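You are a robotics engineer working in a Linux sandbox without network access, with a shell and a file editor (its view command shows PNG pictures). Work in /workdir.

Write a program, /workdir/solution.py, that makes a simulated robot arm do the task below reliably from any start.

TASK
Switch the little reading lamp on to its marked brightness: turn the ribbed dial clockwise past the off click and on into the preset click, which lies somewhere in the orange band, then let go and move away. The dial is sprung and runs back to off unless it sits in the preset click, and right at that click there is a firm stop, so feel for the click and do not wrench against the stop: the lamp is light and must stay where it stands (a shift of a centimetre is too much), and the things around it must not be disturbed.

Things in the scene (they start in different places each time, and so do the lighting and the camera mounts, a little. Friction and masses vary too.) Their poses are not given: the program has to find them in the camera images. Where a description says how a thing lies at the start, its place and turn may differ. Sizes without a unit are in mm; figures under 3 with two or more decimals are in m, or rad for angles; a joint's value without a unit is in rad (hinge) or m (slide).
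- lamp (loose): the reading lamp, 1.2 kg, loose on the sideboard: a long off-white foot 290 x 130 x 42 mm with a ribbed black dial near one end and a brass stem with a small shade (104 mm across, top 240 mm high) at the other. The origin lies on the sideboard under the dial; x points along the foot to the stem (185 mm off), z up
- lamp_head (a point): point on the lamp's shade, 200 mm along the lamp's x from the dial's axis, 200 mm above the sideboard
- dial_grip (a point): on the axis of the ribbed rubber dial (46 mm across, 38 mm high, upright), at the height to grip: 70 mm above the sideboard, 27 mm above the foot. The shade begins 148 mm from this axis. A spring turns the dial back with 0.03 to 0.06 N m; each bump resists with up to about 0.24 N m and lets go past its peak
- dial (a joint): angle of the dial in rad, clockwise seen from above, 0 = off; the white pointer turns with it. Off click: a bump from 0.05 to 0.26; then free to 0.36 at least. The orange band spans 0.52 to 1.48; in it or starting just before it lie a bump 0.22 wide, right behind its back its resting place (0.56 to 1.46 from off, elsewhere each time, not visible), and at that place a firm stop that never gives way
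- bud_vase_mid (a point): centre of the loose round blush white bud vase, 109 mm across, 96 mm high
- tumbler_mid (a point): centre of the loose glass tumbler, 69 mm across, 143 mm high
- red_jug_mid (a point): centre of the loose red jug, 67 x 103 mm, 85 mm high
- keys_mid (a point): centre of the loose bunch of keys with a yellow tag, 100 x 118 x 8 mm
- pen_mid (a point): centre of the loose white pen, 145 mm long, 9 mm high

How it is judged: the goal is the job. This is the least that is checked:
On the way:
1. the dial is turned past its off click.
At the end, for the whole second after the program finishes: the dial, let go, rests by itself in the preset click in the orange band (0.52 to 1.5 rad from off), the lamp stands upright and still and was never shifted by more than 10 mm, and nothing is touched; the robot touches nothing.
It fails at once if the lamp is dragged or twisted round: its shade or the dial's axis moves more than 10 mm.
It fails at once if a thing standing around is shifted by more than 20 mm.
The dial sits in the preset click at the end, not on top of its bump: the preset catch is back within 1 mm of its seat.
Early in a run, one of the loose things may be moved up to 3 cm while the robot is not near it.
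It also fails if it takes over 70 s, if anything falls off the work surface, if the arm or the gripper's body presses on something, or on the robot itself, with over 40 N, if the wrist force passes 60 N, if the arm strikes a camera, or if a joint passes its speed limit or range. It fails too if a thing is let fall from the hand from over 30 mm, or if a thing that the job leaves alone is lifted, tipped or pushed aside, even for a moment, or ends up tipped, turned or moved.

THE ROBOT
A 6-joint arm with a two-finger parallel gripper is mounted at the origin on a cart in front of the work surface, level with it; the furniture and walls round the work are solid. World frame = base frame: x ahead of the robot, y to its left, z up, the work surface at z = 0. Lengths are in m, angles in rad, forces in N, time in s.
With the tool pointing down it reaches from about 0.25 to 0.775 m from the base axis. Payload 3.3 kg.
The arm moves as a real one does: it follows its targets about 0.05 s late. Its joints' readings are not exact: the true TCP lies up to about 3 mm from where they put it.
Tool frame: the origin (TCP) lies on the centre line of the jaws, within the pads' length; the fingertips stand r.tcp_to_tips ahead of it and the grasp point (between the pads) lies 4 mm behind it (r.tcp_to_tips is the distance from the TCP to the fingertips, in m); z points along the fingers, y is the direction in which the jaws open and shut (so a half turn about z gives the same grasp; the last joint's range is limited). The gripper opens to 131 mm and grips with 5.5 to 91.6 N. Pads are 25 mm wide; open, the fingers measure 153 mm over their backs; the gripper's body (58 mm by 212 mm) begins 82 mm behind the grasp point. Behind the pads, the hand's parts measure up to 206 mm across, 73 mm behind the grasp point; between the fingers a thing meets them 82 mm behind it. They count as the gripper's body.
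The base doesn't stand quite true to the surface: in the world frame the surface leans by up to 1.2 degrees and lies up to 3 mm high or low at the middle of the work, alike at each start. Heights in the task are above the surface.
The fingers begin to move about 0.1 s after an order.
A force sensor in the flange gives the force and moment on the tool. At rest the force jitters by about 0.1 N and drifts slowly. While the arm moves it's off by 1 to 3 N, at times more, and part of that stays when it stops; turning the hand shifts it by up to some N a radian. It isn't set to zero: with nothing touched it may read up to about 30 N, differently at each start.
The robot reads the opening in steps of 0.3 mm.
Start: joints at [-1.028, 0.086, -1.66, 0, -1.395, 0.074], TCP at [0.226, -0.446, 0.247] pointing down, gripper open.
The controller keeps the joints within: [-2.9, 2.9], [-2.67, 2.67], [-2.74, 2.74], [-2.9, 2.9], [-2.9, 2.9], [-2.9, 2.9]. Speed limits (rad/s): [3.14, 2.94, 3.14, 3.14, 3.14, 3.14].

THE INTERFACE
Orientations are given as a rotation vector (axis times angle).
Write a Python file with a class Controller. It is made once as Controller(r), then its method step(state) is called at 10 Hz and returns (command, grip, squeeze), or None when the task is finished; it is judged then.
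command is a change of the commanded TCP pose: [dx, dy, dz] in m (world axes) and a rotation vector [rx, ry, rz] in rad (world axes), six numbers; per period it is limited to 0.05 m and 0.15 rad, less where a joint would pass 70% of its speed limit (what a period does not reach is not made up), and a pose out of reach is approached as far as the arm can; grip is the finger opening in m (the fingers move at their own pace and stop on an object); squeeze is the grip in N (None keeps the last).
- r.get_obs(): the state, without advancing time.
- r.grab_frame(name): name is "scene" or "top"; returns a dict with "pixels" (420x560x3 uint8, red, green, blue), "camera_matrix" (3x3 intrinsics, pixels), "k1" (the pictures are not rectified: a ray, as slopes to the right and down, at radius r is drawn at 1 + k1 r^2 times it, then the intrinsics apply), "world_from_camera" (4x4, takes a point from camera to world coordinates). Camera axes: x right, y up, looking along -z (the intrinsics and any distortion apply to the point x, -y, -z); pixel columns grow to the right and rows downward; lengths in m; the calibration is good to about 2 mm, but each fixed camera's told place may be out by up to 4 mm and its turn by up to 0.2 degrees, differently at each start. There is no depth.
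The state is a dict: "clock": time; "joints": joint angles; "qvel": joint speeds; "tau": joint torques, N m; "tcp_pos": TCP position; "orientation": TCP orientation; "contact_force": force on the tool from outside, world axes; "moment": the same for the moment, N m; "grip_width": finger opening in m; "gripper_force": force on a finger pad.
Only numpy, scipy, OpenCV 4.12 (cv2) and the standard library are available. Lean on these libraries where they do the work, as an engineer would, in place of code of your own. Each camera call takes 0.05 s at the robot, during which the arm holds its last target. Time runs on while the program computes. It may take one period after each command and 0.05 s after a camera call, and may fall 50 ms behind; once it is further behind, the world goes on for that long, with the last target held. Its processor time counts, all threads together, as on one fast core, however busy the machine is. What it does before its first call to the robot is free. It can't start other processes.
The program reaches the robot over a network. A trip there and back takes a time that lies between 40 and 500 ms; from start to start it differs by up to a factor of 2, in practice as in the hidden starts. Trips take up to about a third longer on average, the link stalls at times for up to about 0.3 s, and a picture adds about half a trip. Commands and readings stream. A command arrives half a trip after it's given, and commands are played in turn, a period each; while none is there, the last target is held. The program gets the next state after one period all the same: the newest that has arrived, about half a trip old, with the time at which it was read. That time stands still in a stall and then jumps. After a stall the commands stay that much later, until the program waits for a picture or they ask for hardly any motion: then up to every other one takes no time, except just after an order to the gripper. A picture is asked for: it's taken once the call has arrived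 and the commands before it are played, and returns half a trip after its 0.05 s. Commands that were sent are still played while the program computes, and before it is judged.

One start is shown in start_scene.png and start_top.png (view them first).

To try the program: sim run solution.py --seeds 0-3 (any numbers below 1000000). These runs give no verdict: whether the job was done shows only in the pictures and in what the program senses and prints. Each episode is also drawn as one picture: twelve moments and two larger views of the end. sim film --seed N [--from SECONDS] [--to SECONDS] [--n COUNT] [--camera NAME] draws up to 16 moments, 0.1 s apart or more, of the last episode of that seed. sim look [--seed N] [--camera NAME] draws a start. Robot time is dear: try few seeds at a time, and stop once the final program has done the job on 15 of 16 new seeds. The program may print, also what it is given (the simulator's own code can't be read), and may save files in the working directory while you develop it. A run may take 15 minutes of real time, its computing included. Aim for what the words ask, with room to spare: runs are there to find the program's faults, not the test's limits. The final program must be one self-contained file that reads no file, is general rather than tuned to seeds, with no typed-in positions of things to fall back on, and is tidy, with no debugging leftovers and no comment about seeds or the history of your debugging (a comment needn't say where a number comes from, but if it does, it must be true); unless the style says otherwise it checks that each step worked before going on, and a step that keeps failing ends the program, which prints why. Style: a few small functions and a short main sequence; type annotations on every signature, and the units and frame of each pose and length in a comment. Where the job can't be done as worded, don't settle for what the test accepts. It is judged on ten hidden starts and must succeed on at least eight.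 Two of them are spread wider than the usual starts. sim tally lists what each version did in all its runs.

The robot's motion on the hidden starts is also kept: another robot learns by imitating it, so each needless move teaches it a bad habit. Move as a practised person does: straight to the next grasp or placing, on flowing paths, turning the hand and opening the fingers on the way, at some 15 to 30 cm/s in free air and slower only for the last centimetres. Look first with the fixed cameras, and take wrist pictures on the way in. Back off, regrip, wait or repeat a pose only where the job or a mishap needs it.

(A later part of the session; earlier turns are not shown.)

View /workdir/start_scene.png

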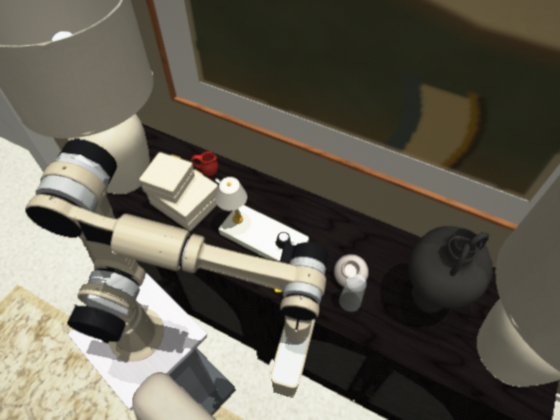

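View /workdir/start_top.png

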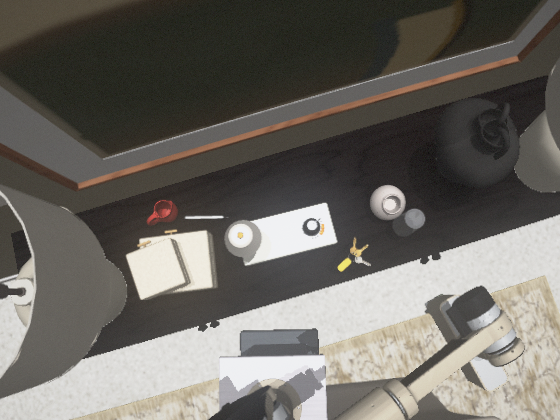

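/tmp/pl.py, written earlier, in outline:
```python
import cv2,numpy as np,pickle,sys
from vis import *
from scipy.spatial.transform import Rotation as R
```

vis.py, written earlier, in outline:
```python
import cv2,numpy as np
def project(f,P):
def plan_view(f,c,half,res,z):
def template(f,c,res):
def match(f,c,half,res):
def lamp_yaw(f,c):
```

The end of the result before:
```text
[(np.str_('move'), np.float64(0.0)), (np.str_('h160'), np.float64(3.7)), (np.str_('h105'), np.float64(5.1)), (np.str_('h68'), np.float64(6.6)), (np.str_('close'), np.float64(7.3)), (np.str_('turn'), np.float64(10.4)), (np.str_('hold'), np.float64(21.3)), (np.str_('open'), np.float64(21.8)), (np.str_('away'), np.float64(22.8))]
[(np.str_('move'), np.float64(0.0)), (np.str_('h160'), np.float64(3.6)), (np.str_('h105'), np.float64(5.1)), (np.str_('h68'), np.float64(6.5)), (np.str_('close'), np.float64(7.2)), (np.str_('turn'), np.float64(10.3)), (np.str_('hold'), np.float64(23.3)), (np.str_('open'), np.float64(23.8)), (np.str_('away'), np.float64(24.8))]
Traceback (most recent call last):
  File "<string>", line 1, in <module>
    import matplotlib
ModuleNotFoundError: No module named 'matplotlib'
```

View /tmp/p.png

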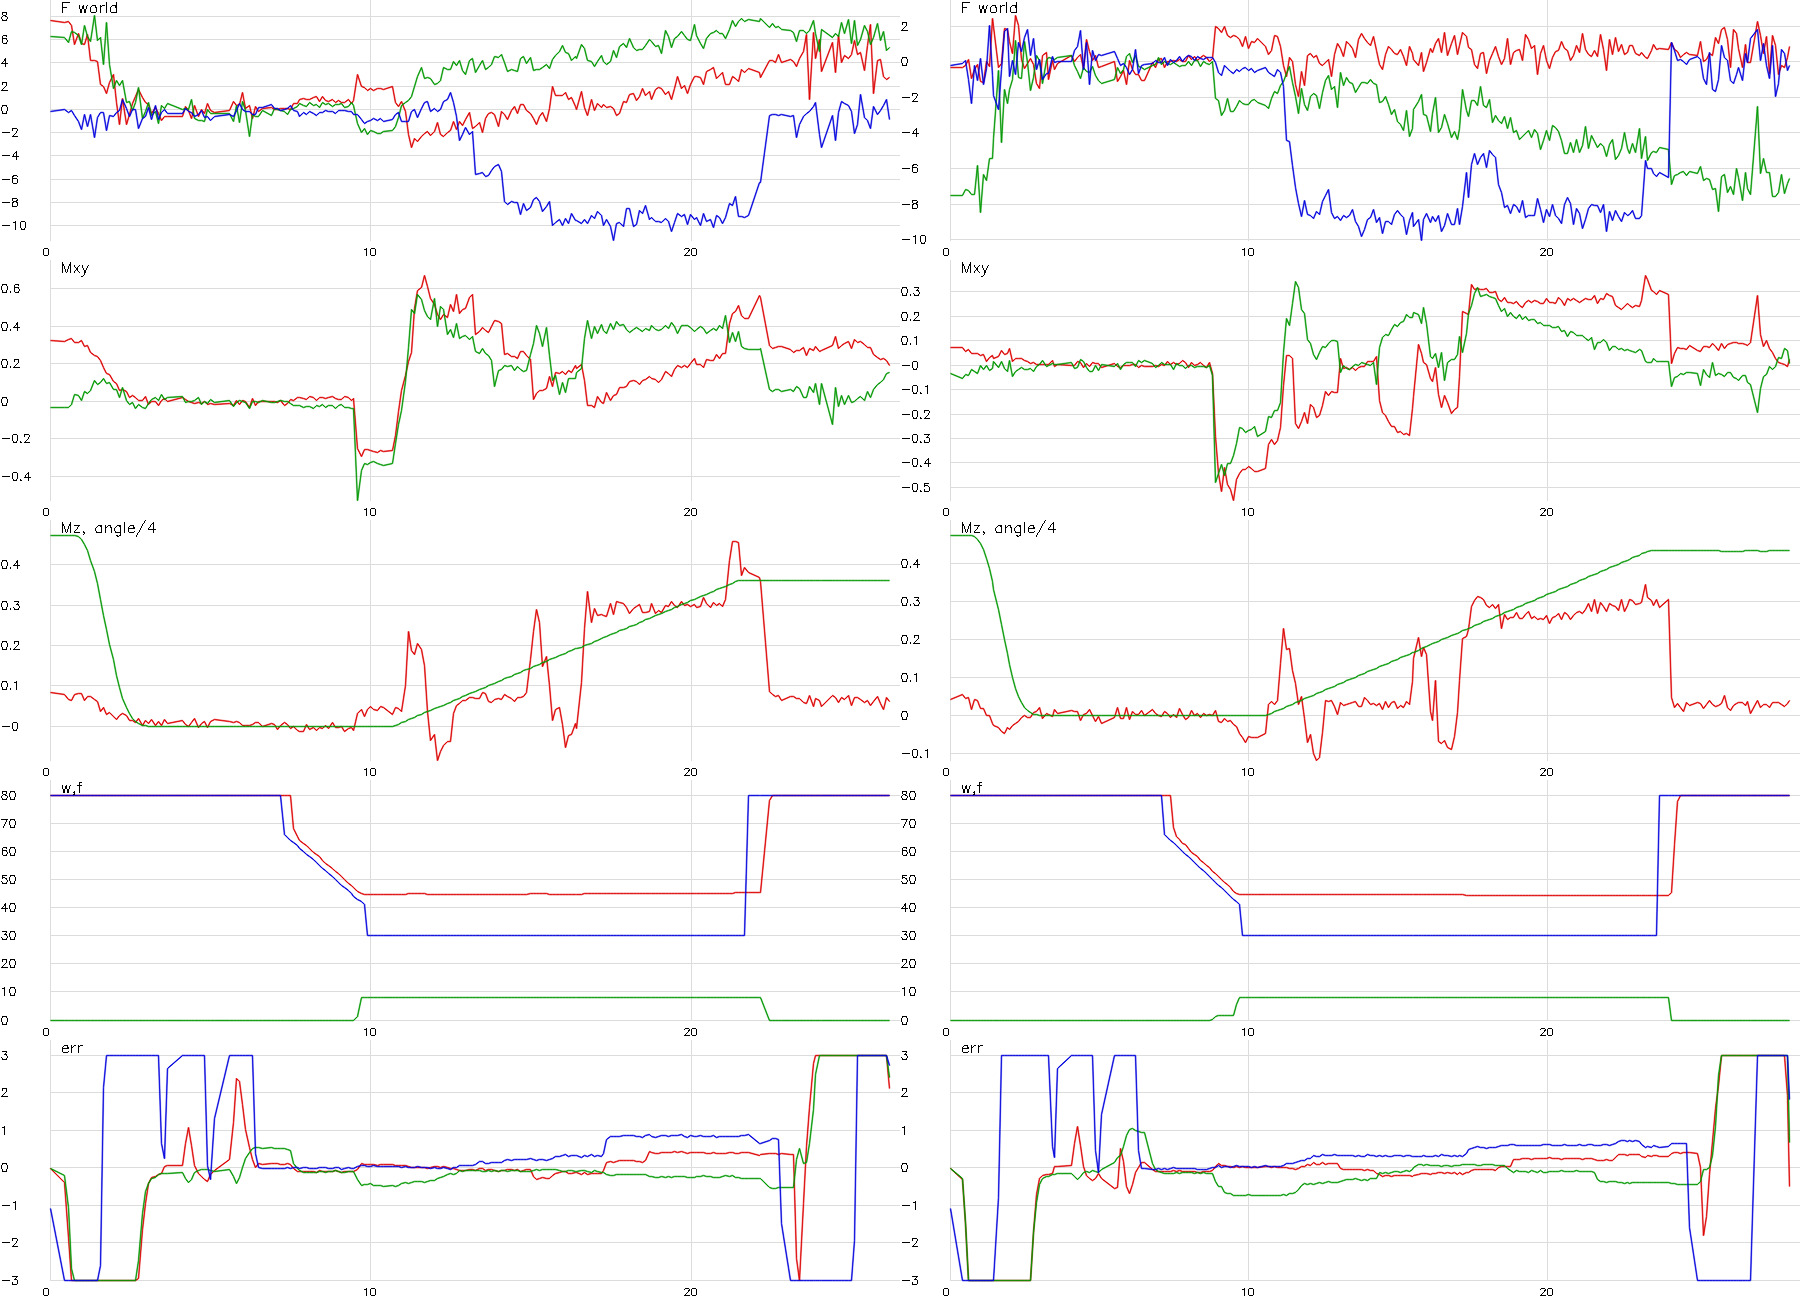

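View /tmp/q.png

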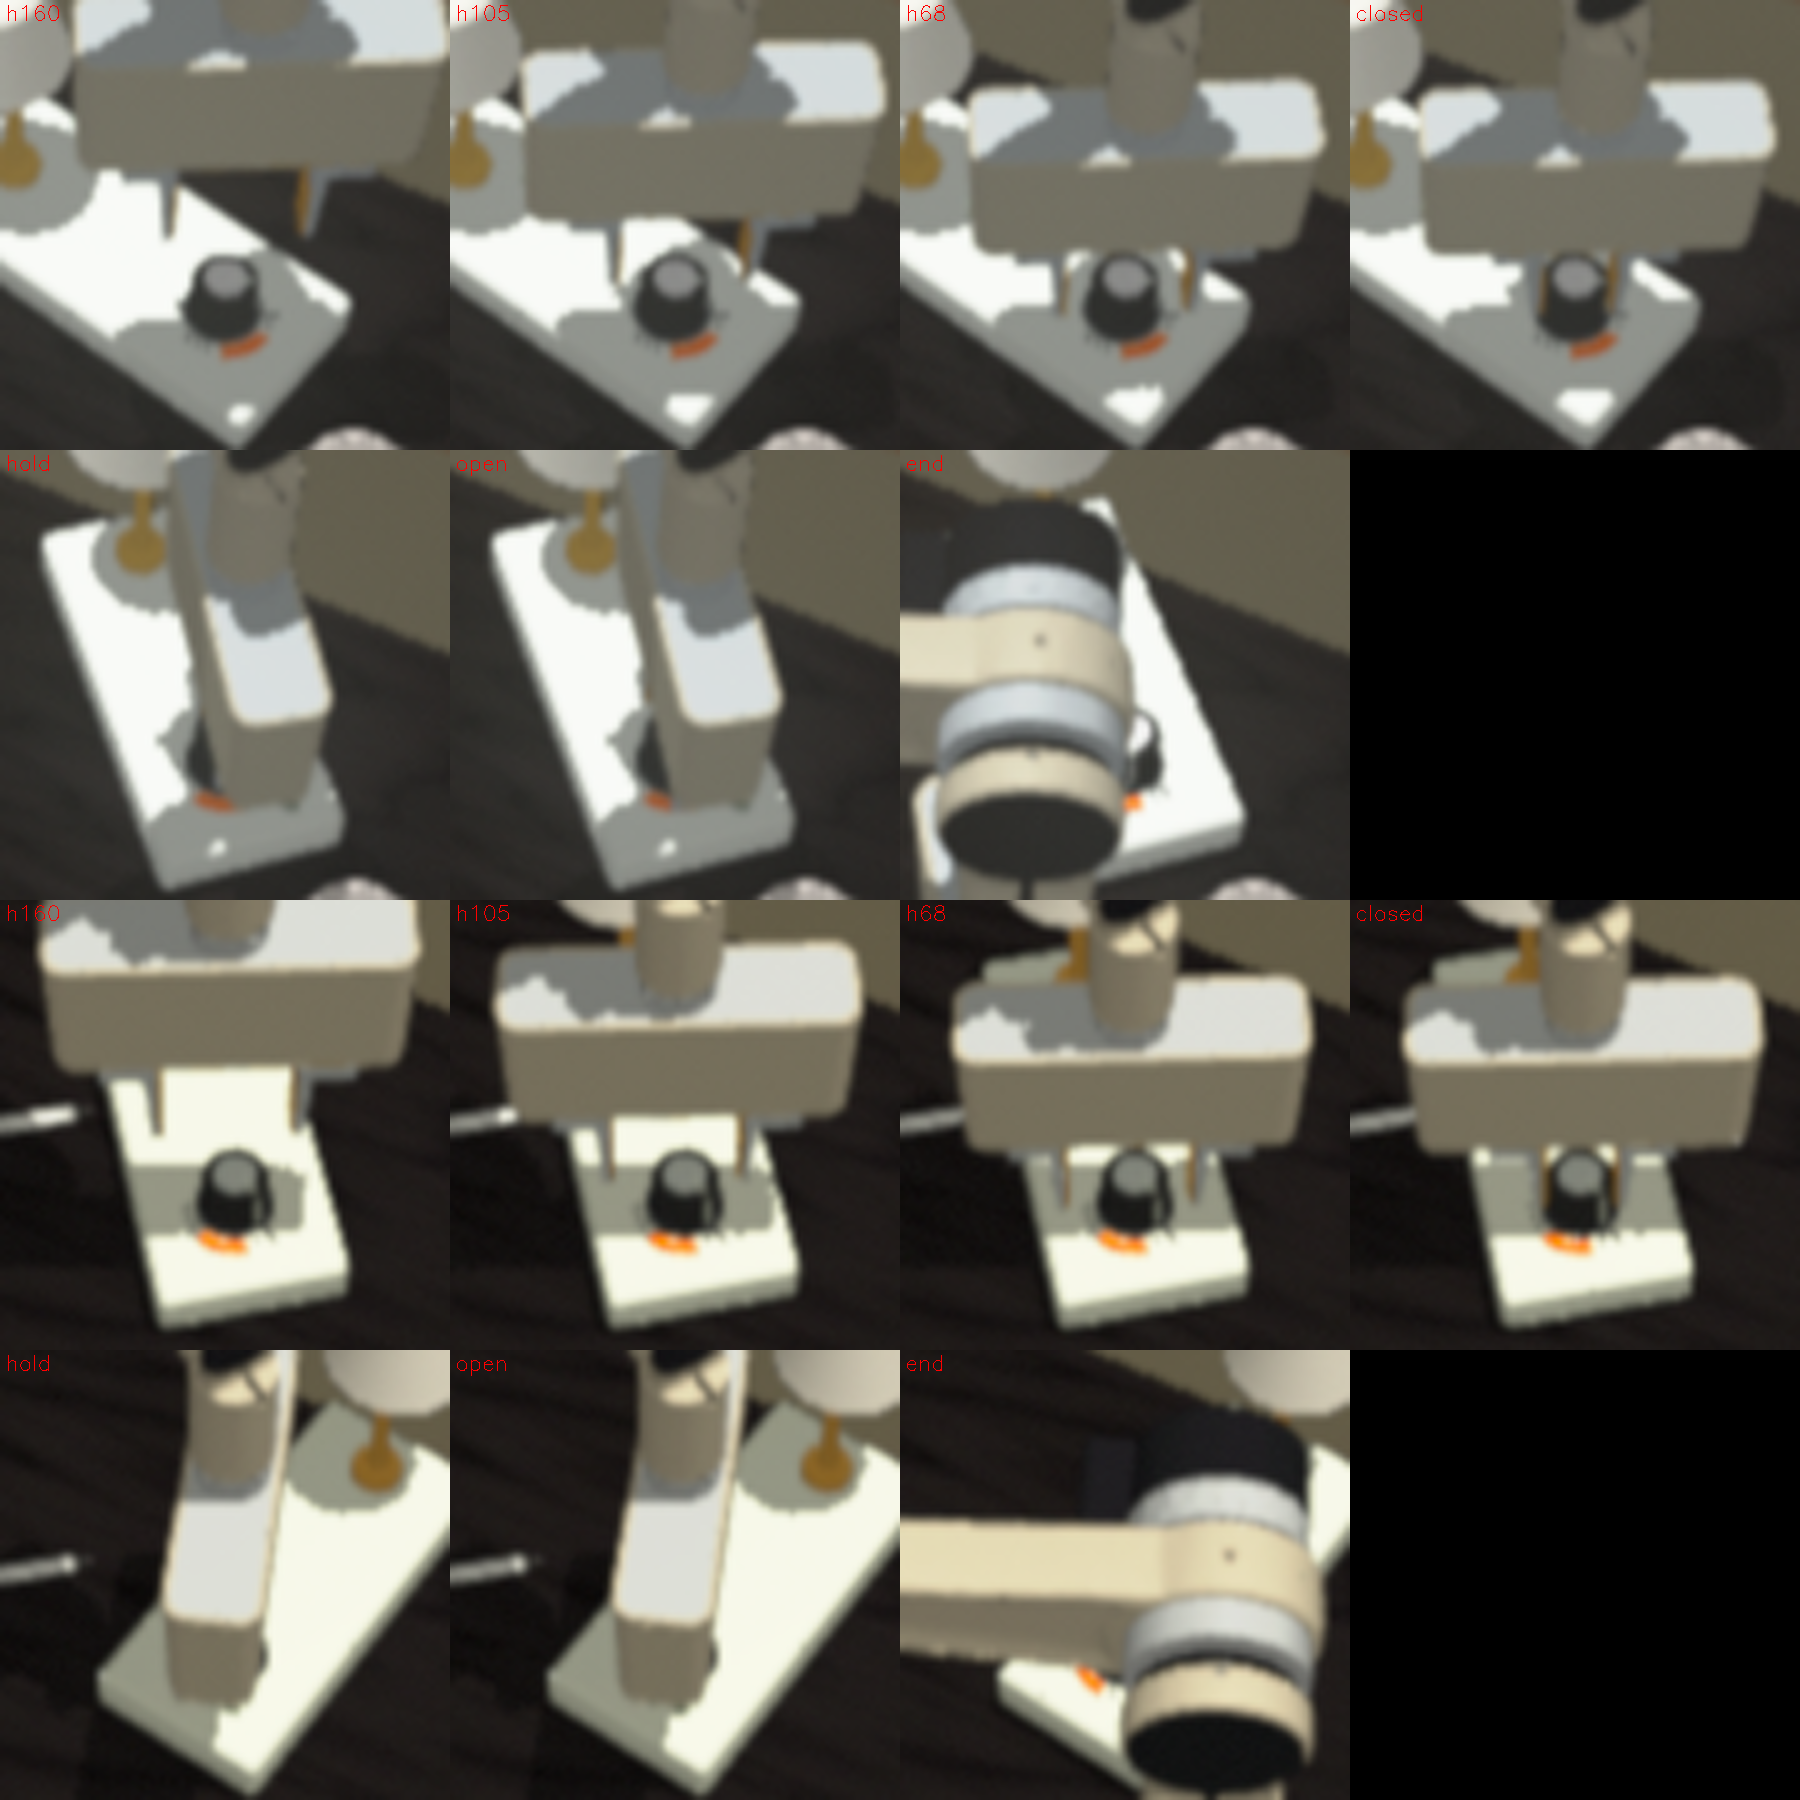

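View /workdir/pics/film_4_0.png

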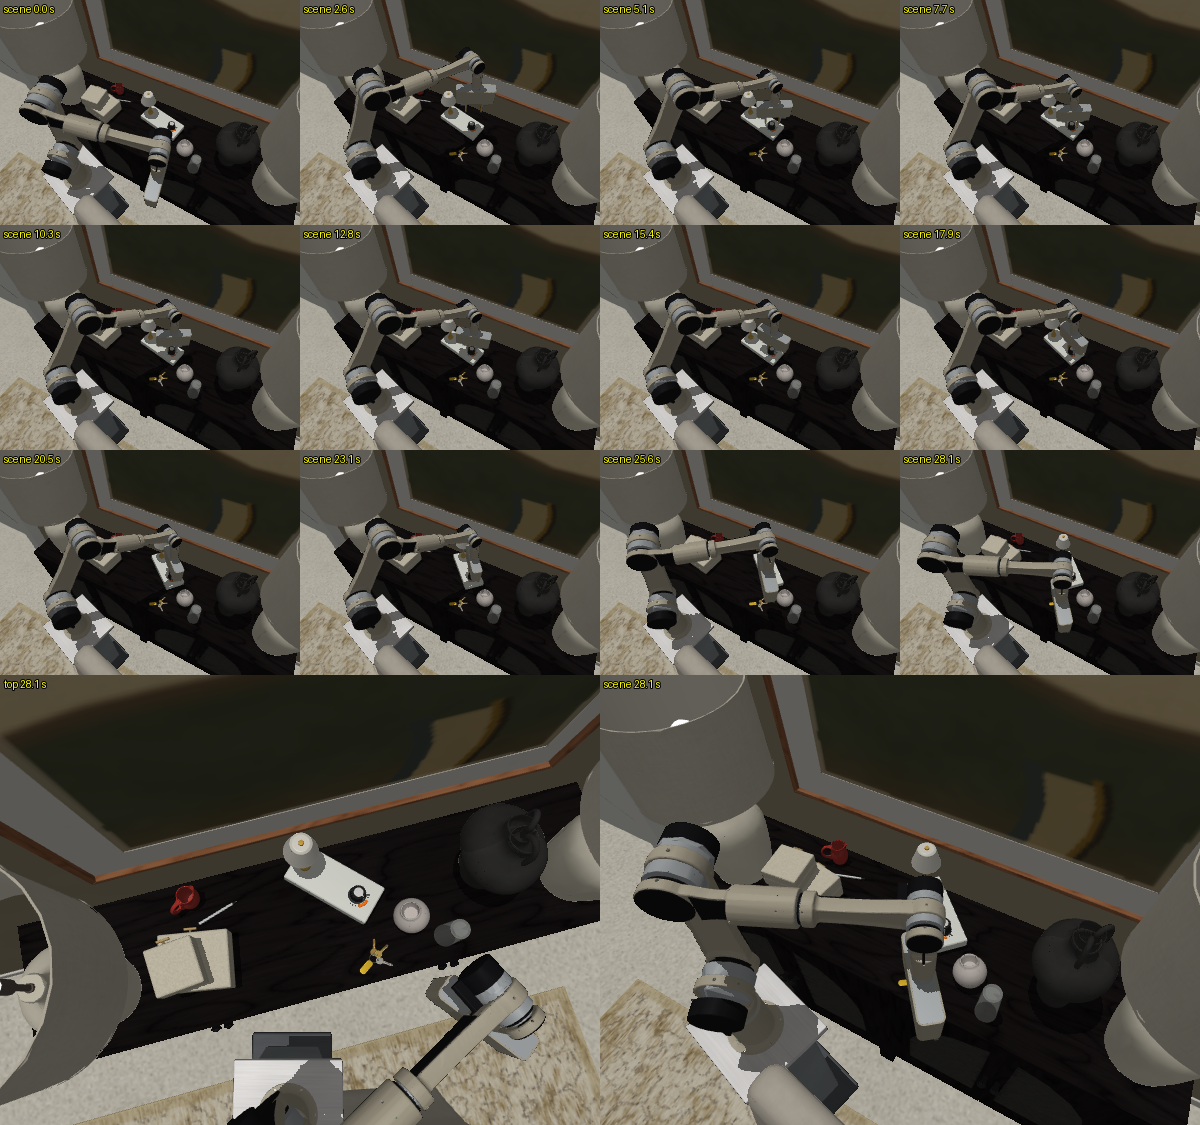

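```bash
cd /workdir; cat > /tmp/a.py <<'E'
import sys; sys.path.insert(0,'/tmp')
from pl import *
np.set_printoptions(precision=3,suppress=True,linewidth=200)
rows=[]
for fn in ('data/p6400.pkl','data/p5495.pkl'):
    log,fr=pickle.load(open(fn,'rb'))
    A=lambda k:np.array([l[k] for l in log]); t=A('clock'); ph=A('ph')
    Rm=R.from_rotvec(A('orientation')).as_matrix(); yaw=np.unwrap(np.arctan2(Rm[:,1,0],Rm[:,0,0]))
    Ft=np.einsum('nji,nj->ni',Rm,A('contact_force'));Mt=np.einsum('nji,nj->ni',Rm,A('moment'))
    for i in list(range(0,60,6))+list(range(len(t)-36,len(t),6)): print(round(t[i],1),round(yaw[i],2),Ft[i:i+4].mean(0),Mt[i:i+4].mean(0),Rm[i][:2,2])
    for i in np.where(ph=='close')[0][10:]: print(round(t[i],2),log[i]['w'].__round__(4),round(log[i]['grip_width'],4),round(log[i]['gripper_force'],2),Ft[i],Mt[i])
    tops=[f for p,n,f,o in fr if n=='top']; c=find(tops[0])[0]
    rows.append(np.hstack([cv2.resize(tops[0]['pixels'],None,fx=1,fy=1)[10:410],tops[-1]['pixels'][10:410]]+[plan_view(f,c,0.05,0.00025,0.081)[:400,:400] for f in (tops[0],tops[-1])]))
cv2.imwrite('/tmp/o.png',np.vstack(rows)[...,::-1])
E
python3 /tmp/a.py
```

View /tmp/o.png

```text
0.0 -1.1 [-6.213 -8.964 16.047] [ 0.162 -0.256 -0.07 ] [-0.     0.001]
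1.0 -1.06 [-6.125 -8.069 16.917] [ 0.118 -0.246 -0.071] [-0.     0.001]
1.6 -0.46 [-2.594 -8.327 16.566] [ 0.116 -0.139 -0.034] [ 0.007 -0.006]
2.2 0.41 [ 0.001 -5.633 15.854] [ 0.031 -0.006 -0.022] [ 0.007 -0.002]
2.8 0.77 [ 1.631 -3.668 16.615] [-0.031  0.003 -0.009] [ 0.006 -0.002]
3.4 0.79 [ 0.257 -4.443 16.288] [-0.002 -0.03  -0.007] [-0.001  0.   ]
4.3 0.79 [ 0.402 -4.081 16.259] [-0.016 -0.026 -0.004] [ 0.003 -0.001]
4.9 0.79 [ 0.601 -3.806 16.563] [-0.025 -0.026 -0.007] [-0.002  0.   ]
5.9 0.79 [ 0.659 -3.131 15.861] [-0.03  -0.019 -0.001] [ 0.004 -0.001]
6.5 0.79 [ 0.563 -3.822 15.696] [-0.02  -0.015 -0.002] [-0.001  0.   ]
22.5 -0.65 [-4.854 -9.504 16.351] [ 0.175 -0.207 -0.07 ] [ 0.001 -0.001]
23.3 -0.65 [-3.884 -9.417 17.081] [ 0.164 -0.187 -0.062] [-0.007  0.001]
23.9 -0.65 [-4.356 -8.881 17.908] [ 0.158 -0.204 -0.055] [ 0.    -0.001]
24.5 -0.65 [-4.308 -9.393 16.319] [ 0.216 -0.185 -0.065] [-0.009  0.002]
25.1 -0.65 [-4.154 -9.396 16.609] [ 0.224 -0.186 -0.064] [ 0.003 -0.002]
25.7 -0.65 [-5.301 -8.43  15.887] [ 0.11  -0.201 -0.056] [-0.003  0.001]
8.3 0.056 0.0589 0.0 [ 1.851 -3.576 16.433] [-0.032  0.002  0.013]
8.39 0.055 0.058 0.0 [ 1.348 -3.664 16.145] [-0.021  0.019  0.006]
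8.5 0.054 0.0569 0.0 [ 1.935 -3.636 16.209] [-0.015  0.01   0.009]
8.6 0.053 0.0558 0.0 [ 1.604 -3.732 16.037] [-0.028  0.018  0.001]
8.69 0.052 0.0549 0.0 [ 1.599 -3.843 16.058] [-0.015  0.013  0.008]
8.8 0.051 0.0538 0.0 [ 1.587 -3.576 16.079] [-0.013  0.016 -0.006]
8.9 0.05 0.0529 0.0 [ 1.462 -3.877 16.284] [-0.033  0.018  0.006]
8.99 0.049 0.0521 0.0 [ 1.625 -3.793 16.032] [-0.022  0.005  0.005]
9.09 0.048 0.0509 0.0 [ 1.531 -3.984 16.035] [-0.024  0.002  0.003]
9.19 0.047 0.0501 0.0 [ 1.269 -3.705 16.039] [-0.022  0.024  0.015]
9.3 0.046 0.0487 0.0 [ 1.517 -3.604 16.092] [-0.026  0.022  0.007]
9.39 0.045 0.0478 0.0 [ 1.568 -4.04  16.121] [-0.04   0.014  0.006]
9.45 0.044 0.0473 0.0 [ 1.556 -3.678 16.316] [-0.031  0.02   0.012]
9.59 0.043 0.0458 1.35 [ 2.021 -1.057 16.347] [-0.567  0.171 -0.029]
9.7 0.042 0.045 8.09 [ 0.756 -1.252 16.742] [-0.485  0.031 -0.037]
9.8 0.041 0.0447 8.0 [ 0.911 -1.578 17.157] [-0.434  0.033 -0.021]
9.89 0.03 0.0447 8.0 [ 0.382 -1.412 16.97 ] [-0.436  0.037 -0.039]
9.99 0.03 0.0447 8.0 [ 0.725 -1.462 16.843] [-0.429  0.023 -0.046]
10.09 0.03 0.0447 8.0 [ 0.541 -1.515 16.705] [-0.43   0.019 -0.038]
10.2 0.03 0.0447 8.0 [ 0.55  -1.322 16.842] [-0.442  0.018 -0.036]
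10.3 0.03 0.0447 8.0 [ 0.593 -1.29  16.725] [-0.436  0.033 -0.046]
0.0 -1.1 [9.091 3.061 4.237] [ 0.006 -0.022 -0.002] [-0.     0.001]
0.9 -1.06 [7.884 4.295 4.562] [-0.033 -0.014  0.026] [-0.     0.001]
1.5 -0.53 [3.517 3.936 4.793] [-0.016 -0.044  0.081] [ 0.001 -0.001]
2.1 0.4 [1.133 3.598 3.673] [-0.007 -0.028  0.063] [ 0.002 -0.001]
2.7 0.77 [-1.22   2.47   3.587] [-0.002 -0.053  0.037] [ 0.003 -0.   ]
3.3 0.79 [-0.526  2.172  4.04 ] [ 0.006 -0.063  0.04 ] [-0.001  0.   ]
4.3 0.79 [-0.568  3.266  3.114] [ 0.008 -0.064  0.043] [ 0.003 -0.   ]
4.9 0.79 [-1.173  3.255  3.575] [-0.001 -0.058  0.057] [-0.001  0.   ]
5.8 0.79 [-0.749  2.141  4.324] [ 0.008 -0.072  0.042] [ 0.004 -0.   ]
6.4 0.79 [-1.045  2.324  4.019] [ 0.006 -0.072  0.036] [-0.001  0.   ]
24.5 -0.94 [7.857 3.386 3.906] [ 0.004 -0.028  0.022] [ 0.001 -0.   ]
25.2 -0.94 [8.208 3.829 4.748] [ 0.001 -0.042  0.016] [-0.007  0.001]
25.8 -0.93 [8.744 3.121 3.884] [ 0.015 -0.037  0.015] [ 0.001 -0.   ]
26.4 -0.93 [8.372 3.872 4.178] [ 0.031 -0.029  0.012] [ 0.002 -0.001]
27.0 -0.94 [7.563 1.929 3.283] [ 0.099 -0.054  0.016] [ 0.006 -0.002]
27.6 -0.94 [8.322 4.32  4.437] [-0.083 -0.019  0.015] [-0.001  0.002]
8.2 0.056 0.0589 0.0 [-0.16   2.754  3.875] [-0.005 -0.059  0.044]
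8.29 0.055 0.058 0.0 [-0.316  2.585  3.638] [-0.001 -0.059  0.039]
8.39 0.054 0.0569 0.0 [-0.428  2.94   3.732] [ 0.006 -0.053  0.049]
8.49 0.053 0.056 0.0 [-0.134  2.831  3.818] [-0.001 -0.063  0.04 ]
8.59 0.052 0.0549 0.0 [-0.328  2.841  3.695] [-0.01  -0.065  0.045]
8.69 0.051 0.0541 0.0 [-0.525  2.722  3.685] [ 0.007 -0.056  0.041]
8.79 0.05 0.0529 0.16 [-0.266  2.674  3.707] [-0.053 -0.058  0.044]
8.89 0.049 0.0521 1.35 [-0.493  5.444  3.994] [-0.546  0.065  0.032]
8.99 0.048 0.0509 1.48 [-0.657  5.457  4.562] [-0.625 -0.069  0.06 ]
9.09 0.047 0.0501 1.51 [-1.434  5.865  4.712] [-0.65  -0.149  0.065]
9.19 0.046 0.049 1.46 [-0.984  5.937  4.139] [-0.615 -0.048  0.052]
9.29 0.045 0.0481 1.49 [-0.828  5.08   4.32 ] [-0.629 -0.131  0.06 ]
9.39 0.044 0.047 1.51 [-1.423  5.498  4.48 ] [-0.642 -0.142  0.059]
9.49 0.043 0.0458 1.52 [-1.348  5.592  4.59 ] [-0.65  -0.198  0.068]
9.59 0.042 0.045 5.37 [-1.218  5.364  4.398] [-0.555 -0.173  0.074]
9.69 0.041 0.0447 8.0 [-1.092  4.988  4.466] [-0.492 -0.201  0.093]
9.8 0.03 0.0447 8.0 [-1.484  4.841  4.299] [-0.482 -0.187  0.102]
9.89 0.03 0.0447 8.0 [-1.14   5.277  4.277] [-0.493 -0.176  0.115]
9.99 0.03 0.0447 8.0 [-1.61   4.79   4.448] [-0.481 -0.174  0.101]
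10.09 0.03 0.0447 8.0 [-1.164  4.913  4.326] [-0.483 -0.184  0.104]
10.19 0.03 0.0447 8.0 [-1.149  4.823  4.544] [-0.484 -0.198  0.103]
```

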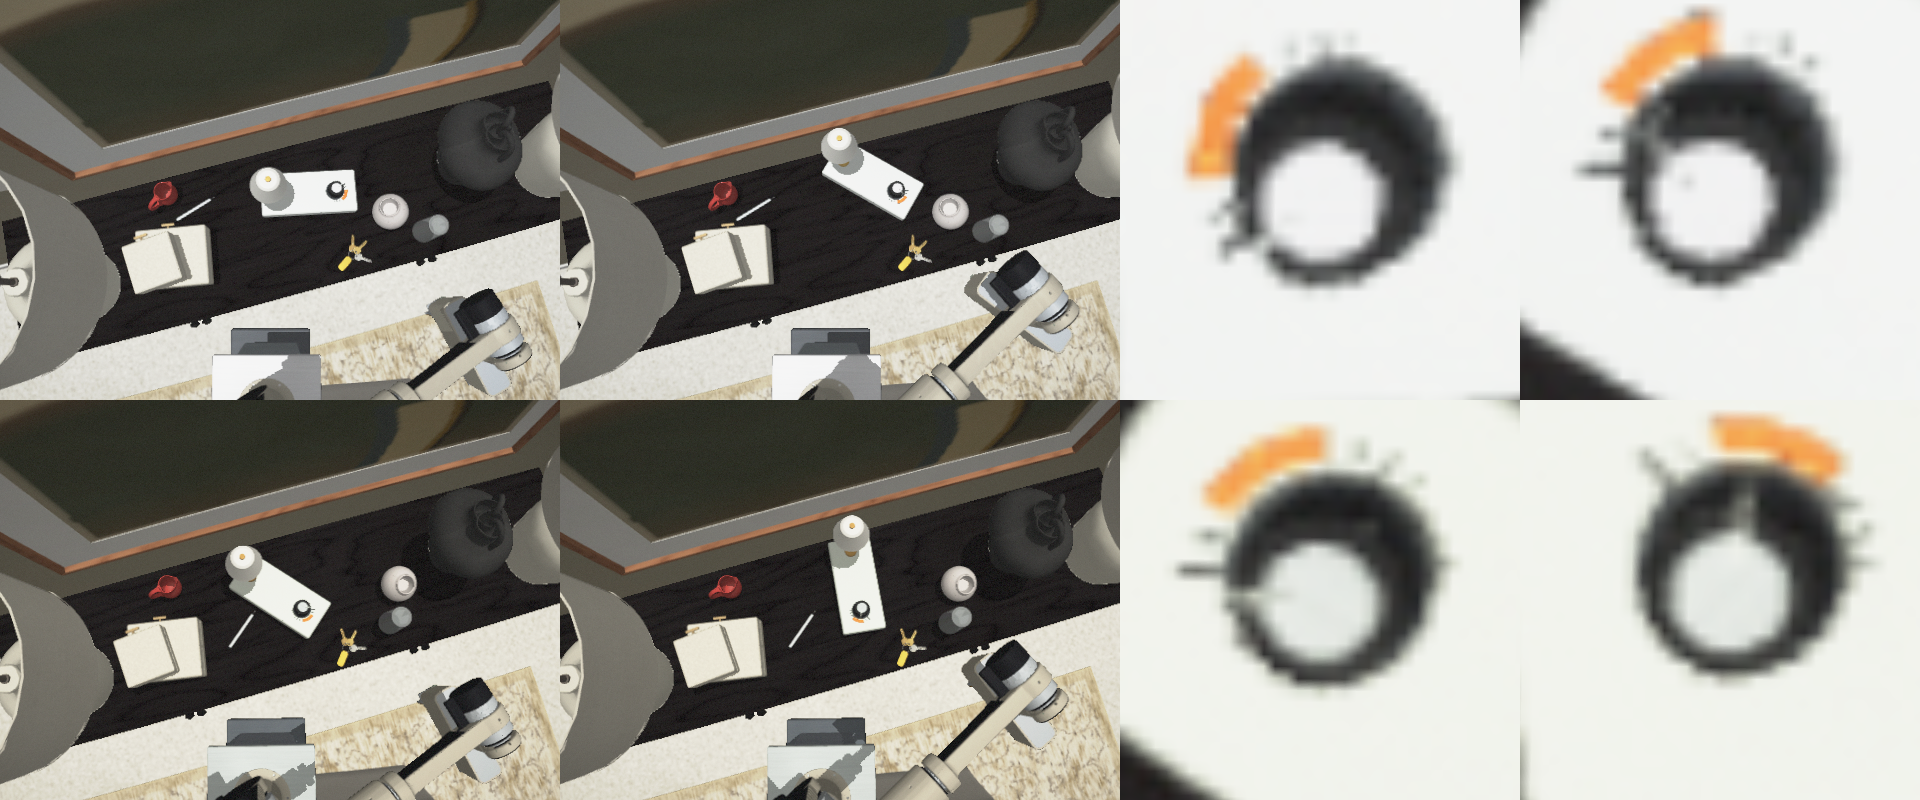

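```bash
cd /workdir; cat > /tmp/b.py <<'E'
import sys; sys.path.insert(0,'/tmp')
from pl import *
import vis
np.set_printoptions(precision=4,suppress=True,linewidth=200)
d=pickle.load(open('data/f1799215723.469.pkl','rb'))
def ray(f,uv):
    s=cv2.undistortPoints(np.array([[uv]],float),f['camera_matrix'],np.array([f['k1'],0,0,0]))[0,0]
    T=f['world_from_camera']; v=T[:3,:3]@[s[0],-s[1],-1]; return T[:3,3],v/np.linalg.norm(v)
def tri(a,b):
    (o,u),(p,v)=ray(d['top'],a),ray(d['scene'],b); t=np.linalg.lstsq(np.c_[u,-v],p-o,rcond=None)[0]; return o+t[0]*u,p+t[1]*v
n=np.array([.962,.272,0])
for a,b in (((75,184),(177,97)),((522,72),(524,229)),((267,189),(275,168))):
    P=tri(a,b); print(P,P[0]@n)
def match2(f,c,half,res,fn,m):
    T,M=template(f,c,res)
    M=cv2.erode(M,np.ones((m,m),np.uint8))
    g=fn(plan_view(f,c,half+0.05,res,DIAL_TOP).max(-1).astype(np.float32))
    s=np.nan_to_num(cv2.matchTemplate(g,T,cv2.TM_CCOEFF_NORMED,mask=M),nan=0,posinf=0,neginf=0)
    ij=np.array(np.unravel_index(s.argmax(),s.shape))
    return np.round((ij-(len(s)-1)/2)*res*1e3,1).tolist(),round(float(s.max()),2)
for fn,f0 in (('data/p6400.pkl','data/f1799215723.469.pkl'),('data/p5495.pkl','data/f1799215722.098.pkl')):
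    log,fr=pickle.load(open(fn,'rb')); c=find(fr[0][2])[0]
    for p,n,f in [('start','scene',pickle.load(open(f0,'rb'))['scene'])]+[x[:3] for x in fr]:
        if p=='start' or (n=='scene' and p in('h160','h105','h68')):
            print(p,n,[match2(f,c,0.04,0.0005,g,m) for g,m in((lambda g:g,1),(lambda g:np.log(g+10),1),(lambda g:np.minimum(g,130),1),(lambda g:np.minimum(g,130),7))])
E
python3 /tmp/b.py
```

```text
(array([0.6486, 0.5135, 0.2213]), array([0.6387, 0.519 , 0.2213])) 0.7636439789219525
(array([ 0.9587, -0.7145,  0.2677]), array([ 0.9393, -0.7019,  0.2501])) 0.727954575545067
(array([ 0.6305, -0.004 ,  0.2351]), array([ 0.628 , -0.0024,  0.2345])) 0.6054906591569301
start scene [([-4.0, 2.0], 0.87), ([-3.5, 2.0], 0.84), ([-3.5, 2.5], 0.7), ([-3.5, 2.5], 0.69)]
start top [([0.0, 0.0], 0.94), ([0.5, 0.0], 0.9), ([1.0, -0.5], 0.81), ([1.0, -0.5], 0.8)]
h160 scene [([-5.5, -1.0], 0.75), ([-4.5, 0.0], 0.79), ([-3.5, 2.0], 0.83), ([-3.5, 2.0], 0.82)]
h105 scene [([-5.0, 0.0], 0.82), ([-4.5, 1.0], 0.85), ([-4.0, 2.0], 0.88), ([-4.0, 2.0], 0.86)]
h68 scene [([-4.0, 2.5], 0.92), ([-3.5, 2.5], 0.9), ([-3.5, 2.5], 0.91), ([-3.5, 2.5], 0.9)]
start scene [([5.0, -2.5], 0.75), ([5.0, -2.5], 0.69), ([5.5, -1.5], 0.61), ([5.0, -2.0], 0.63)]
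start top [([0.0, 0.0], 0.91), ([0.0, 0.0], 0.88), ([0.5, -0.5], 0.8), ([0.5, -0.5], 0.79)]
h160 scene [([6.0, -3.0], 0.7), ([6.5, -2.5], 0.75), ([7.5, -1.0], 0.8), ([7.5, -1.0], 0.78)]
h105 scene [([5.5, -3.5], 0.71), ([6.0, -3.0], 0.75), ([7.0, -1.5], 0.81), ([7.0, -1.5], 0.79)]
h68 scene [([6.5, -2.0], 0.73), ([6.5, -2.0], 0.76), ([7.0, -1.5], 0.81), ([7.0, -1.5], 0.79)]
```

```bash
cd /workdir; cat > solution.py <<'E'
"""Turn the reading lamp's dial into its preset click, by sight and then by feel.

The top camera finds the lamp, the scene camera checks the dial from just above it, and the
fingers centre on it by touch. While turning, the hand presses the lamp onto the sideboard and
yields sideways, so that the lamp is neither twisted nor dragged.

Lengths are in m, angles in rad, forces in N, moments in N m. Points are in the world frame.
A "pose" is [x, y, z, yaw] of the TCP in the world frame, with the tool pointing down.
"""
from collections.abc import Generator
from dataclasses import dataclass
from typing import Any

import cv2
import numpy as np
from scipy.interpolate import BPoly
from scipy.spatial.transform import Rotation

Frame = dict[str, Any]
State = dict[str, Any]
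Motion = Generator[np.ndarray, None, Any]  # yields the pose to command in each period

PERIOD = 0.1  # s

# The lamp: heights above the sideboard, other lengths from the dial's axis (m).
FOOT_TOP, DIAL_TOP, SHADE_TOP = 0.042, 0.081, 0.240
CAP_RADIUS, DIAL_RADIUS, SKIRT_RADIUS = 0.016, 0.023, 0.028
SHADE_OFFSET, SHADE_RADIUS = 0.200, 0.052
FOOT_BACK, FOOT_HALF_WIDTH = 0.060, 0.065
# The dial: rad clockwise from off.
OFF_CLICK_END, BUMP_WIDTH, LAST_STOP = 0.30, 0.22, 1.46

# The hand.
HOVER_Z, GRIP_Z, PARK_Z = 0.140, 0.068, 0.280  # m, world heights of the TCP
GRIP_YAW = 0.85  # rad, world: the turn swings the hand's long side through parallel to the wall
OPEN_WIDTH = 0.076  # m
SQUEEZE, PRESS = 20.0, 12.0  # N: on the dial's sides, and down onto the lamp
SENSOR_LEVER = 0.20  # m from the force sensor to the pads
FINGER_REACH, BODY_REACH, BODY_RISE = 0.05, 0.11, 0.075  # m: round the tool's axis; above the TCP


class StepFailed(Exception):
    """A step did not work; the message says why."""


@dataclass
class Lamp:
    dial: np.ndarray  # m, world x, y of the dial's axis
    heading: float  # rad, world direction from the dial to the stem

    @property
    def shade(self) -> np.ndarray:
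        """World x, y of the shade's axis (m)."""
        return self.dial + SHADE_OFFSET * direction(self.heading)


def direction(angle: float) -> np.ndarray:
    """Horizontal unit vector at a world angle (rad)."""
    return np.array([np.cos(angle), np.sin(angle)])


def limited(vector: np.ndarray, length: float) -> np.ndarray:
    """The vector, shortened to the given length if it is longer."""
    return vector * min(1.0, length / max(np.linalg.norm(vector), 1e-12))


# ---------------------------------------------------------------- seeing

def brightness(frame: Frame, xy: np.ndarray, z: float) -> np.ndarray:
    """The picture's brightness at a 2-D array of world points xy, all at height z (m)."""
    pose, intrinsics = frame["world_from_camera"], frame["camera_matrix"]
    points = (np.dstack([xy, np.full(xy.shape[:2], z)]) - pose[:3, 3]) @ pose[:3, :3]
    slopes = points[..., :2] * [1, -1] / -points[..., 2:]
    slopes *= 1 + frame["k1"] * np.sum(slopes**2, axis=-1, keepdims=True)
    pixels = (slopes * np.diag(intrinsics)[:2] + intrinsics[:2, 2]).astype(np.float32)
    grey = cv2.cvtColor(frame["pixels"], cv2.COLOR_RGB2GRAY).astype(np.float32)
    return cv2.remap(grey, pixels, None, cv2.INTER_LINEAR)


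def grid(half: float, cell: float) -> np.ndarray:
    """Square array of world x, y offsets (m) out to +-half."""
    ticks = np.arange(-round(half / cell), round(half / cell) + 1) * cell
    return np.dstack(np.meshgrid(ticks, ticks, indexing="ij"))


def match_dial(frame: Frame, near: np.ndarray, reach: float, cell: float,
               white: float = 255.0) -> tuple[np.ndarray, float]:
    """World x, y (m) within reach of `near` that looks most like the dial, and its correlation.

    The picture is laid out on the plane of the dial's top in cells of the given size (m) and
    cut off at the brightness `white`. The pattern is the pale cap in the dark body and skirt.
    """
    eye = frame["world_from_camera"][:3, 3]
    base = (eye[:2] - near) * (DIAL_TOP - FOOT_TOP) / (eye[2] - DIAL_TOP)  # m, parallax
    xy = grid(0.056, cell)
    along = np.clip(xy @ base / (base @ base + 1e-12), 0, 1)[..., None]
    outside = np.minimum(np.linalg.norm(xy - along * base, axis=-1) - DIAL_RADIUS,
                         np.linalg.norm(xy - base, axis=-1) - SKIRT_RADIUS)
    pale = np.maximum(outside, CAP_RADIUS - np.linalg.norm(xy, axis=-1))
    pattern = cv2.GaussianBlur(np.clip(0.5 + pale / cell, 0, 1), (0, 0), 0.002 / cell)
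    view = np.minimum(brightness(frame, near + grid(reach + 0.056, cell), DIAL_TOP), white)
    scores = cv2.matchTemplate(view, pattern.astype(np.float32), cv2.TM_CCOEFF_NORMED,
                               mask=(outside < 0.007).astype(np.float32))
    scores[~(np.abs(scores) <= 1)] = 0
    best = np.array(np.unravel_index(scores.argmax(), scores.shape))
    return near + (best - (len(scores) - 1) / 2) * cell, float(scores.max())


def find_dial(robot: Any, camera: str, near: np.ndarray, reach: float) -> tuple[np.ndarray, Frame]:
    """World x, y (m) of the dial's axis, sought within reach of `near`, and the picture used."""
    for _ in range(3):
        frame = robot.grab_frame(camera)
        rough, _ = match_dial(frame, near, reach, 0.002)
        # Nothing counts as brighter than the cap, which hides the edges of shadows.
        cap = float(np.median(brightness(frame, rough + grid(0.008, 0.002), DIAL_TOP)))
        dial, score = match_dial(frame, rough, 0.006, 0.0005, cap)
        if score > 0.6:
            return dial, frame
    raise StepFailed(f"the {camera} camera does not show the dial (match {score:.2f})")


def find_lamp(robot: Any) -> Lamp:
    """Find the dial anywhere in front of the robot, then the way the pale foot runs from it."""
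    dial, frame = find_dial(robot, "top", np.array([0.5, 0.0]), 0.4)
    along, across = np.meshgrid(np.linspace(0.004 - FOOT_BACK, SHADE_OFFSET, 50),
                                np.linspace(-1, 1, 25) * (FOOT_HALF_WIDTH - 0.004))
    headings = np.radians(np.arange(0, 360, 2))
    feet = np.exp(1j * headings)[:, None] * (along + 1j * across).ravel()
    seen = brightness(frame, dial + np.dstack([feet.real, feet.imag]), FOOT_TOP)
    return Lamp(dial, float(headings[np.minimum(seen, 120).mean(axis=1).argmax()]))


def recheck_dial(robot: Any, lamp: Lamp) -> Lamp:
    """Look again from the side: average out the cameras' errors, or follow a lamp that moved."""
    dial, _ = find_dial(robot, "scene", lamp.dial, 0.05)
    disagreement = np.linalg.norm(dial - lamp.dial)  # m
    trust_in_first = np.interp(disagreement, [0.010, 0.018], [0.5, 0.0])
    return Lamp(dial + trust_in_first * (lamp.dial - dial), lamp.heading)


# ---------------------------------------------------------------- moving and feeling

class Hand:
    """What was last commanded and what is sensed."""

    def __init__(self, state: State) -> None:
        self.state = state
        self.target = self.pose  # the commanded pose
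        self.width = OPEN_WIDTH  # m, the commanded opening
        self._first_zero = self._zero = (self.pose[3], self._raw_load())

    @property
    def pose(self) -> np.ndarray:
        """The measured pose."""
        x_axis = Rotation.from_rotvec(self.state["orientation"]).apply([1.0, 0.0, 0.0])
        return np.append(self.state["tcp_pos"], np.arctan2(x_axis[1], x_axis[0]))

    def _raw_load(self) -> np.ndarray:
        """As `load`, with the sensor's offset. The moments give the steadier sideways force."""
        mx, my, mz = self.state["moment"]
        return np.array([-my / SENSOR_LEVER, mx / SENSOR_LEVER, self.state["contact_force"][2], mz])

    def zero_load(self) -> None:
        """Note the sensor's offset; the hand touches nothing."""
        self._zero = (self.pose[3], self._raw_load())

    @property
    def load(self) -> np.ndarray:
        """Force on the pads along world x, y, z (N) and moment resisting a clockwise turn (N m).

        The offset changes with the yaw: it is interpolated between the first and latest zero.
        """
        (yaw0, zero0), (yaw1, zero1) = self._first_zero, self._zero
        return self._raw_load() - zero1 - (zero0 - zero1) * (self.pose[3] - yaw1) / (yaw0 - yaw1)


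def curve(*poses: np.ndarray) -> np.ndarray:
    """Closely spaced poses on the Bezier curve with the given control poses."""
    return BPoly(np.array(poses)[:, None, :], [0, 1])(np.linspace(0, 1, 200))


def swoop(far: np.ndarray, near: np.ndarray, lamp: Lamp) -> np.ndarray:
    """The lowest arc of poses from `far` down onto `near` that clears the lamp's shade."""
    for height in np.arange(0.24, 0.50, 0.02):
        path = curve(far, np.r_[(far[:2] + near[:2]) / 2, height, (far[3] + near[3]) / 2],
                     np.r_[near[:2], height, near[3]], near)
        gap = np.linalg.norm(path[:, :2] - lamp.shade, axis=1) - SHADE_RADIUS
        above = path[:, 2] - SHADE_TOP
        fingers_clear = (gap > FINGER_REACH + 0.04) | (above > 0.03)
        body_clear = (gap > BODY_REACH + 0.03) | (above + BODY_RISE > 0.02)
        if np.all(fingers_clear & body_clear):
            break
    return path


def follow(path: np.ndarray, speed: float) -> Motion:
    """Run along a path of poses, easing in and out of the given top speed (m/s)."""
    steps = np.diff(path, axis=0)
    durations = np.maximum(np.linalg.norm(steps[:, :3], axis=1) / speed, np.abs(steps[:, 3]) / 1.2)
    times = np.r_[0, np.cumsum(durations)]  # s, were it all run at top speed
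    pace = np.convolve(np.ones(int(np.ceil(times[-1] / PERIOD))), [1, 2, 2, 1])
    for time in np.cumsum(pace) / pace.sum() * times[-1]:
        yield np.array([np.interp(time, times, column) for column in path.T])


def descend(hand: Hand, lamp: Lamp) -> Motion:
    """Lower the open fingers round the dial, and back up if they land on anything."""
    hover, goal = hand.target, np.r_[lamp.dial, GRIP_Z, GRIP_YAW]
    free_force = hand.state["contact_force"][2]
    above = np.r_[lamp.dial, HOVER_Z - 0.01, GRIP_YAW]
    poses = follow(curve(hover, above, above, goal), 0.12)
    for _ in range(40):
        if hand.state["contact_force"][2] - free_force > 10:
            raise StepFailed("the fingers landed on something")
        if np.linalg.norm(hand.pose[:3] - goal[:3]) < 0.002:
            return
        pose = next(poses, goal)
        if pose[2] < GRIP_Z + 0.002:
            hand.width = OPEN_WIDTH - 0.012
        yield pose
    raise StepFailed("the hand did not reach the dial")


def grip_dial(hand: Hand) -> Motion:
    """Close gently; when one pad touches first, move over so the lamp is not pushed aside."""
    hand.zero_load()
    jaw_axis = direction(GRIP_YAW + np.pi / 2)
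    centre = None  # pose with the dial midway between the pads
    for _ in range(50):
        width, pad_force = hand.state["grip_width"], hand.state["gripper_force"]
        if pad_force > 0.5 * SQUEEZE and abs(width - 2 * DIAL_RADIUS) < 0.004:
            return
        if centre is None and pad_force > 0.5:
            offset = max(width / 2 - DIAL_RADIUS + 0.0005, 0.0)  # m
            side = np.sign(hand.load[:2] @ jaw_axis)
            centre = hand.target + np.r_[side * offset * jaw_axis, 0, 0]
        elif centre is None and pad_force == 0:
            hand.zero_load()
        hand.width = max(hand.width - 0.0015, width - 0.007, 0.03)
        yield hand.target if centre is None else hand.target + limited(centre - hand.target, 0.003)
    raise StepFailed("the fingers did not close on the dial")


def comply(hand: Hand, turn: float) -> np.ndarray:
    """The next pose: `turn` rad on clockwise, yielding sideways and pressing down steadily."""
    load = hand.load
    sideways = limited(5e-5 * load[:2], 0.0005)  # m
    rise = np.clip(2.5e-5 * (load[2] - PRESS), -0.0003, 0.0005)  # m
    pose = hand.target + np.r_[sideways, rise, -turn]
    pose[2] = max(pose[2], GRIP_Z - 0.006)
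    return pose


def press_down(hand: Hand) -> Motion:
    """Lean on the dial until the lamp stands firm."""
    for _ in range(30):
        if hand.load[2] > 0.3 * PRESS:
            return
        yield comply(hand, 0.0)
    raise StepFailed("the lamp gives no support when pressed")


def turn_to_click(hand: Hand) -> Motion:
    """Turn over the off click and the preset's bump, creep onto the stop; return its angle (rad).

    The command never runs more than a part of a bump's width ahead of the angle that was felt,
    so however late the readings are, the bump is noticed before the stop behind it is reached.
    """
    off_yaw = hand.target[3]
    bump_start = OFF_CLICK_END  # rad: the dial was felt to run free up to here
    peak, clicked = 0.0, False  # N m, the highest moment on the preset's bump; felt it let go
    for _ in range(250):
        angle, commanded = off_yaw - hand.pose[3], off_yaw - hand.target[3]
        moment = hand.load[3]
        if moment > 0.6 or angle > LAST_STOP + 0.15:
            break
        if angle > OFF_CLICK_END:
            if clicked and moment > 0.12 and angle > bump_start + 0.7 * BUMP_WIDTH:
                return angle
            if moment > 0.12 or moment < -0.04:
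                peak = max(peak, moment, 0.12)
            clicked = clicked or (peak > 0 and moment < min(peak - 0.12, 0.03))
            if peak == 0 or (not clicked and angle > bump_start + BUMP_WIDTH and moment < 0.12):
                bump_start, peak = angle, 0.0
        ahead = min(angle + 0.15, bump_start + BUMP_WIDTH - 0.01) - commanded  # rad
        creep = min(0.008, angle + 0.035 - commanded)
        yield comply(hand, np.clip(max(ahead, creep), 0.0, 0.04))
    raise StepFailed(f"no preset click felt (turned {angle:.2f} rad, {moment:.2f} N m)")


def let_go(hand: Hand) -> Motion:
    """Open the fingers, taking back any turn still pending, and wait until they are clear."""
    hand.width = OPEN_WIDTH
    pose = np.r_[hand.target[:3], hand.pose[3]]
    for _ in range(20):
        yield pose
        if hand.state["grip_width"] > 2 * DIAL_RADIUS + 0.006:
            return
    raise StepFailed("the fingers did not open")


def move_away(hand: Hand, lamp: Lamp, home: np.ndarray) -> Motion:
    """Rise off the dial and draw back part of the way to the pose `home`."""
    park = np.r_[lamp.dial + limited(home[:2] - lamp.dial, 0.2), PARK_Z, hand.target[3]]
    yield from follow(swoop(park, hand.target, lamp)[::-1], 0.28)


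def switch_on(robot: Any, hand: Hand) -> Motion:
    """The whole job."""
    home = hand.target
    lamp = find_lamp(robot)
    yield from follow(swoop(home, np.r_[lamp.dial, HOVER_Z, GRIP_YAW], lamp), 0.28)
    lamp = recheck_dial(robot, lamp)
    try:
        yield from descend(hand, lamp)
        yield from grip_dial(hand)
        yield from press_down(hand)
        angle = yield from turn_to_click(hand)
        print(f"Preset click and its stop felt {angle:.2f} rad from off.")
    except StepFailed as failure:
        print(f"Stopped: {failure}.")
    yield from let_go(hand)
    yield from move_away(hand, lamp, home)


class Controller:
    def __init__(self, r: Any) -> None:
        self.hand = Hand(r.get_obs())
        self.job = switch_on(r, self.hand)

    def step(self, state: State) -> tuple[np.ndarray, float, float] | None:
        self.hand.state = state
        try:
            pose = next(self.job)
        except StopIteration:
            return None
        except StepFailed as failure:
            print(f"Stopped: {failure}.")
            return None
        change, self.hand.target = pose - self.hand.target, pose
        return np.r_[change[:3], 0.0, 0.0, change[3]], self.hand.width, SQUEEZE
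E
cat > dbg_tail.py <<'E'

import pickle as _pk
class _R:
    def __init__(s,r,o): s.r=r; s.o=o
    def get_obs(s): return s.r.get_obs()
    def grab_frame(s,n):
        f=s.r.grab_frame(n); s.o.fr.append((len(s.o.log),n,f,None)); return f
_C=Controller
class Controller(_C):
    def __init__(s,r):
        s.log=[]; s.fr=[]; s.r=_R(r,s); super().__init__(s.r)
    def step(s,st):
        out=super().step(st)
        g=s.job; names=[]
        while g is not None and hasattr(g,'gi_code'):
            names.append(g.gi_code.co_name); g=g.gi_yieldfrom
        with np.errstate(all='ignore'):
            s.log.append(dict(st,ph='/'.join(names[1:]),cmd=s.hand.target.copy(),w=s.hand.width,load=s.hand.load,pose=s.hand.pose))
        if out is None:
            s.r.grab_frame('top'); s.r.grab_frame('scene')
            key=int(abs(s.fr[0][2]['world_from_camera'][0,3])*1e7)%100000
            print('LOG',key)
            _pk.dump((s.log,s.fr),open('/workdir/data/r%d.pkl'%key,'wb'))
        return out
E
cat > dev.sh <<'E'
#!/bin/bash
cd /workdir; cat solution.py dbg_tail.py > dev.py; sim run dev.py --seeds $1 | tee -a data/runs.txt | grep -v drawn
E
chmod +x dev.sh
cat > /tmp/t.py <<'E'
import sys,pickle,time,glob; sys.path.insert(0,'/workdir')
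from solution import *
d=pickle.load(open('data/f1799215723.469.pkl','rb'))
class Rb:
    def grab_frame(s,n): return s.f
rb=Rb(); home=np.array([0.226,-0.446,0.247,-1.1])
for fn in [f'pics/look_{1+2*i}.png' for i in range(6)]+['start_top.png']:
    rb.f=dict(d['top'],pixels=cv2.imread(fn)[...,::-1].copy())
    t=time.process_time(); L=find_lamp(rb); t=time.process_time()-t
    p=swoop(home,np.r_[L.dial,HOVER_Z,GRIP_YAW],L); P=np.array(list(follow(p,0.28)))
    print(L,round(t,2),p[:,2].max().round(3),len(P),np.abs(np.diff(P,axis=0)).max(0).round(3))
for fn in ('data/p6400.pkl','data/p5495.pkl'):
    log,fr=pickle.load(open(fn,'rb')); rb.f=fr[0][2]; L=find_lamp(rb)
    for k in (1,3): rb.f=fr[k][2]; print(L.dial,find_dial(rb,'scene',L.dial,0.05)[0]-L.dial)
E
python3 /tmp/t.py
```

```text
Lamp(dial=array([ 0.6405, -0.2075]), heading=1.6406094968746698) 0.75 0.247 22 [0.024 0.014 0.019 0.111]
Lamp(dial=array([ 0.5835, -0.1055]), heading=0.9773843811168246) 0.54 0.247 23 [0.019 0.018 0.019 0.105]
Lamp(dial=array([ 0.5155, -0.0085]), heading=6.14355896702004) 0.66 0.247 24 [0.015 0.022 0.019 0.099]
Lamp(dial=array([ 0.5345, -0.0805]), heading=1.0821041362364843) 0.77 0.247 22 [0.018 0.021 0.019 0.111]
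Lamp(dial=array([ 0.6515, -0.1315]), heading=2.6878070480712677) 0.57 0.253 24 [0.022 0.016 0.021 0.101]
Lamp(dial=array([0.644, 0.061]), heading=4.258603374866164) 0.49 0.336 31 [0.018 0.021 0.027 0.083]
Lamp(dial=array([ 0.5585, -0.1335]), heading=1.8151424220741028) 0.63 0.247 21 [0.02  0.019 0.02  0.118]
[ 0.6405 -0.2075] [-0.0045  0.001 ]
[ 0.6405 -0.2075] [-0.005  0.002]
[ 0.5495 -0.1245] [ 0.008  -0.0005]
[ 0.5495 -0.1245] [ 0.0075 -0.001 ]
```

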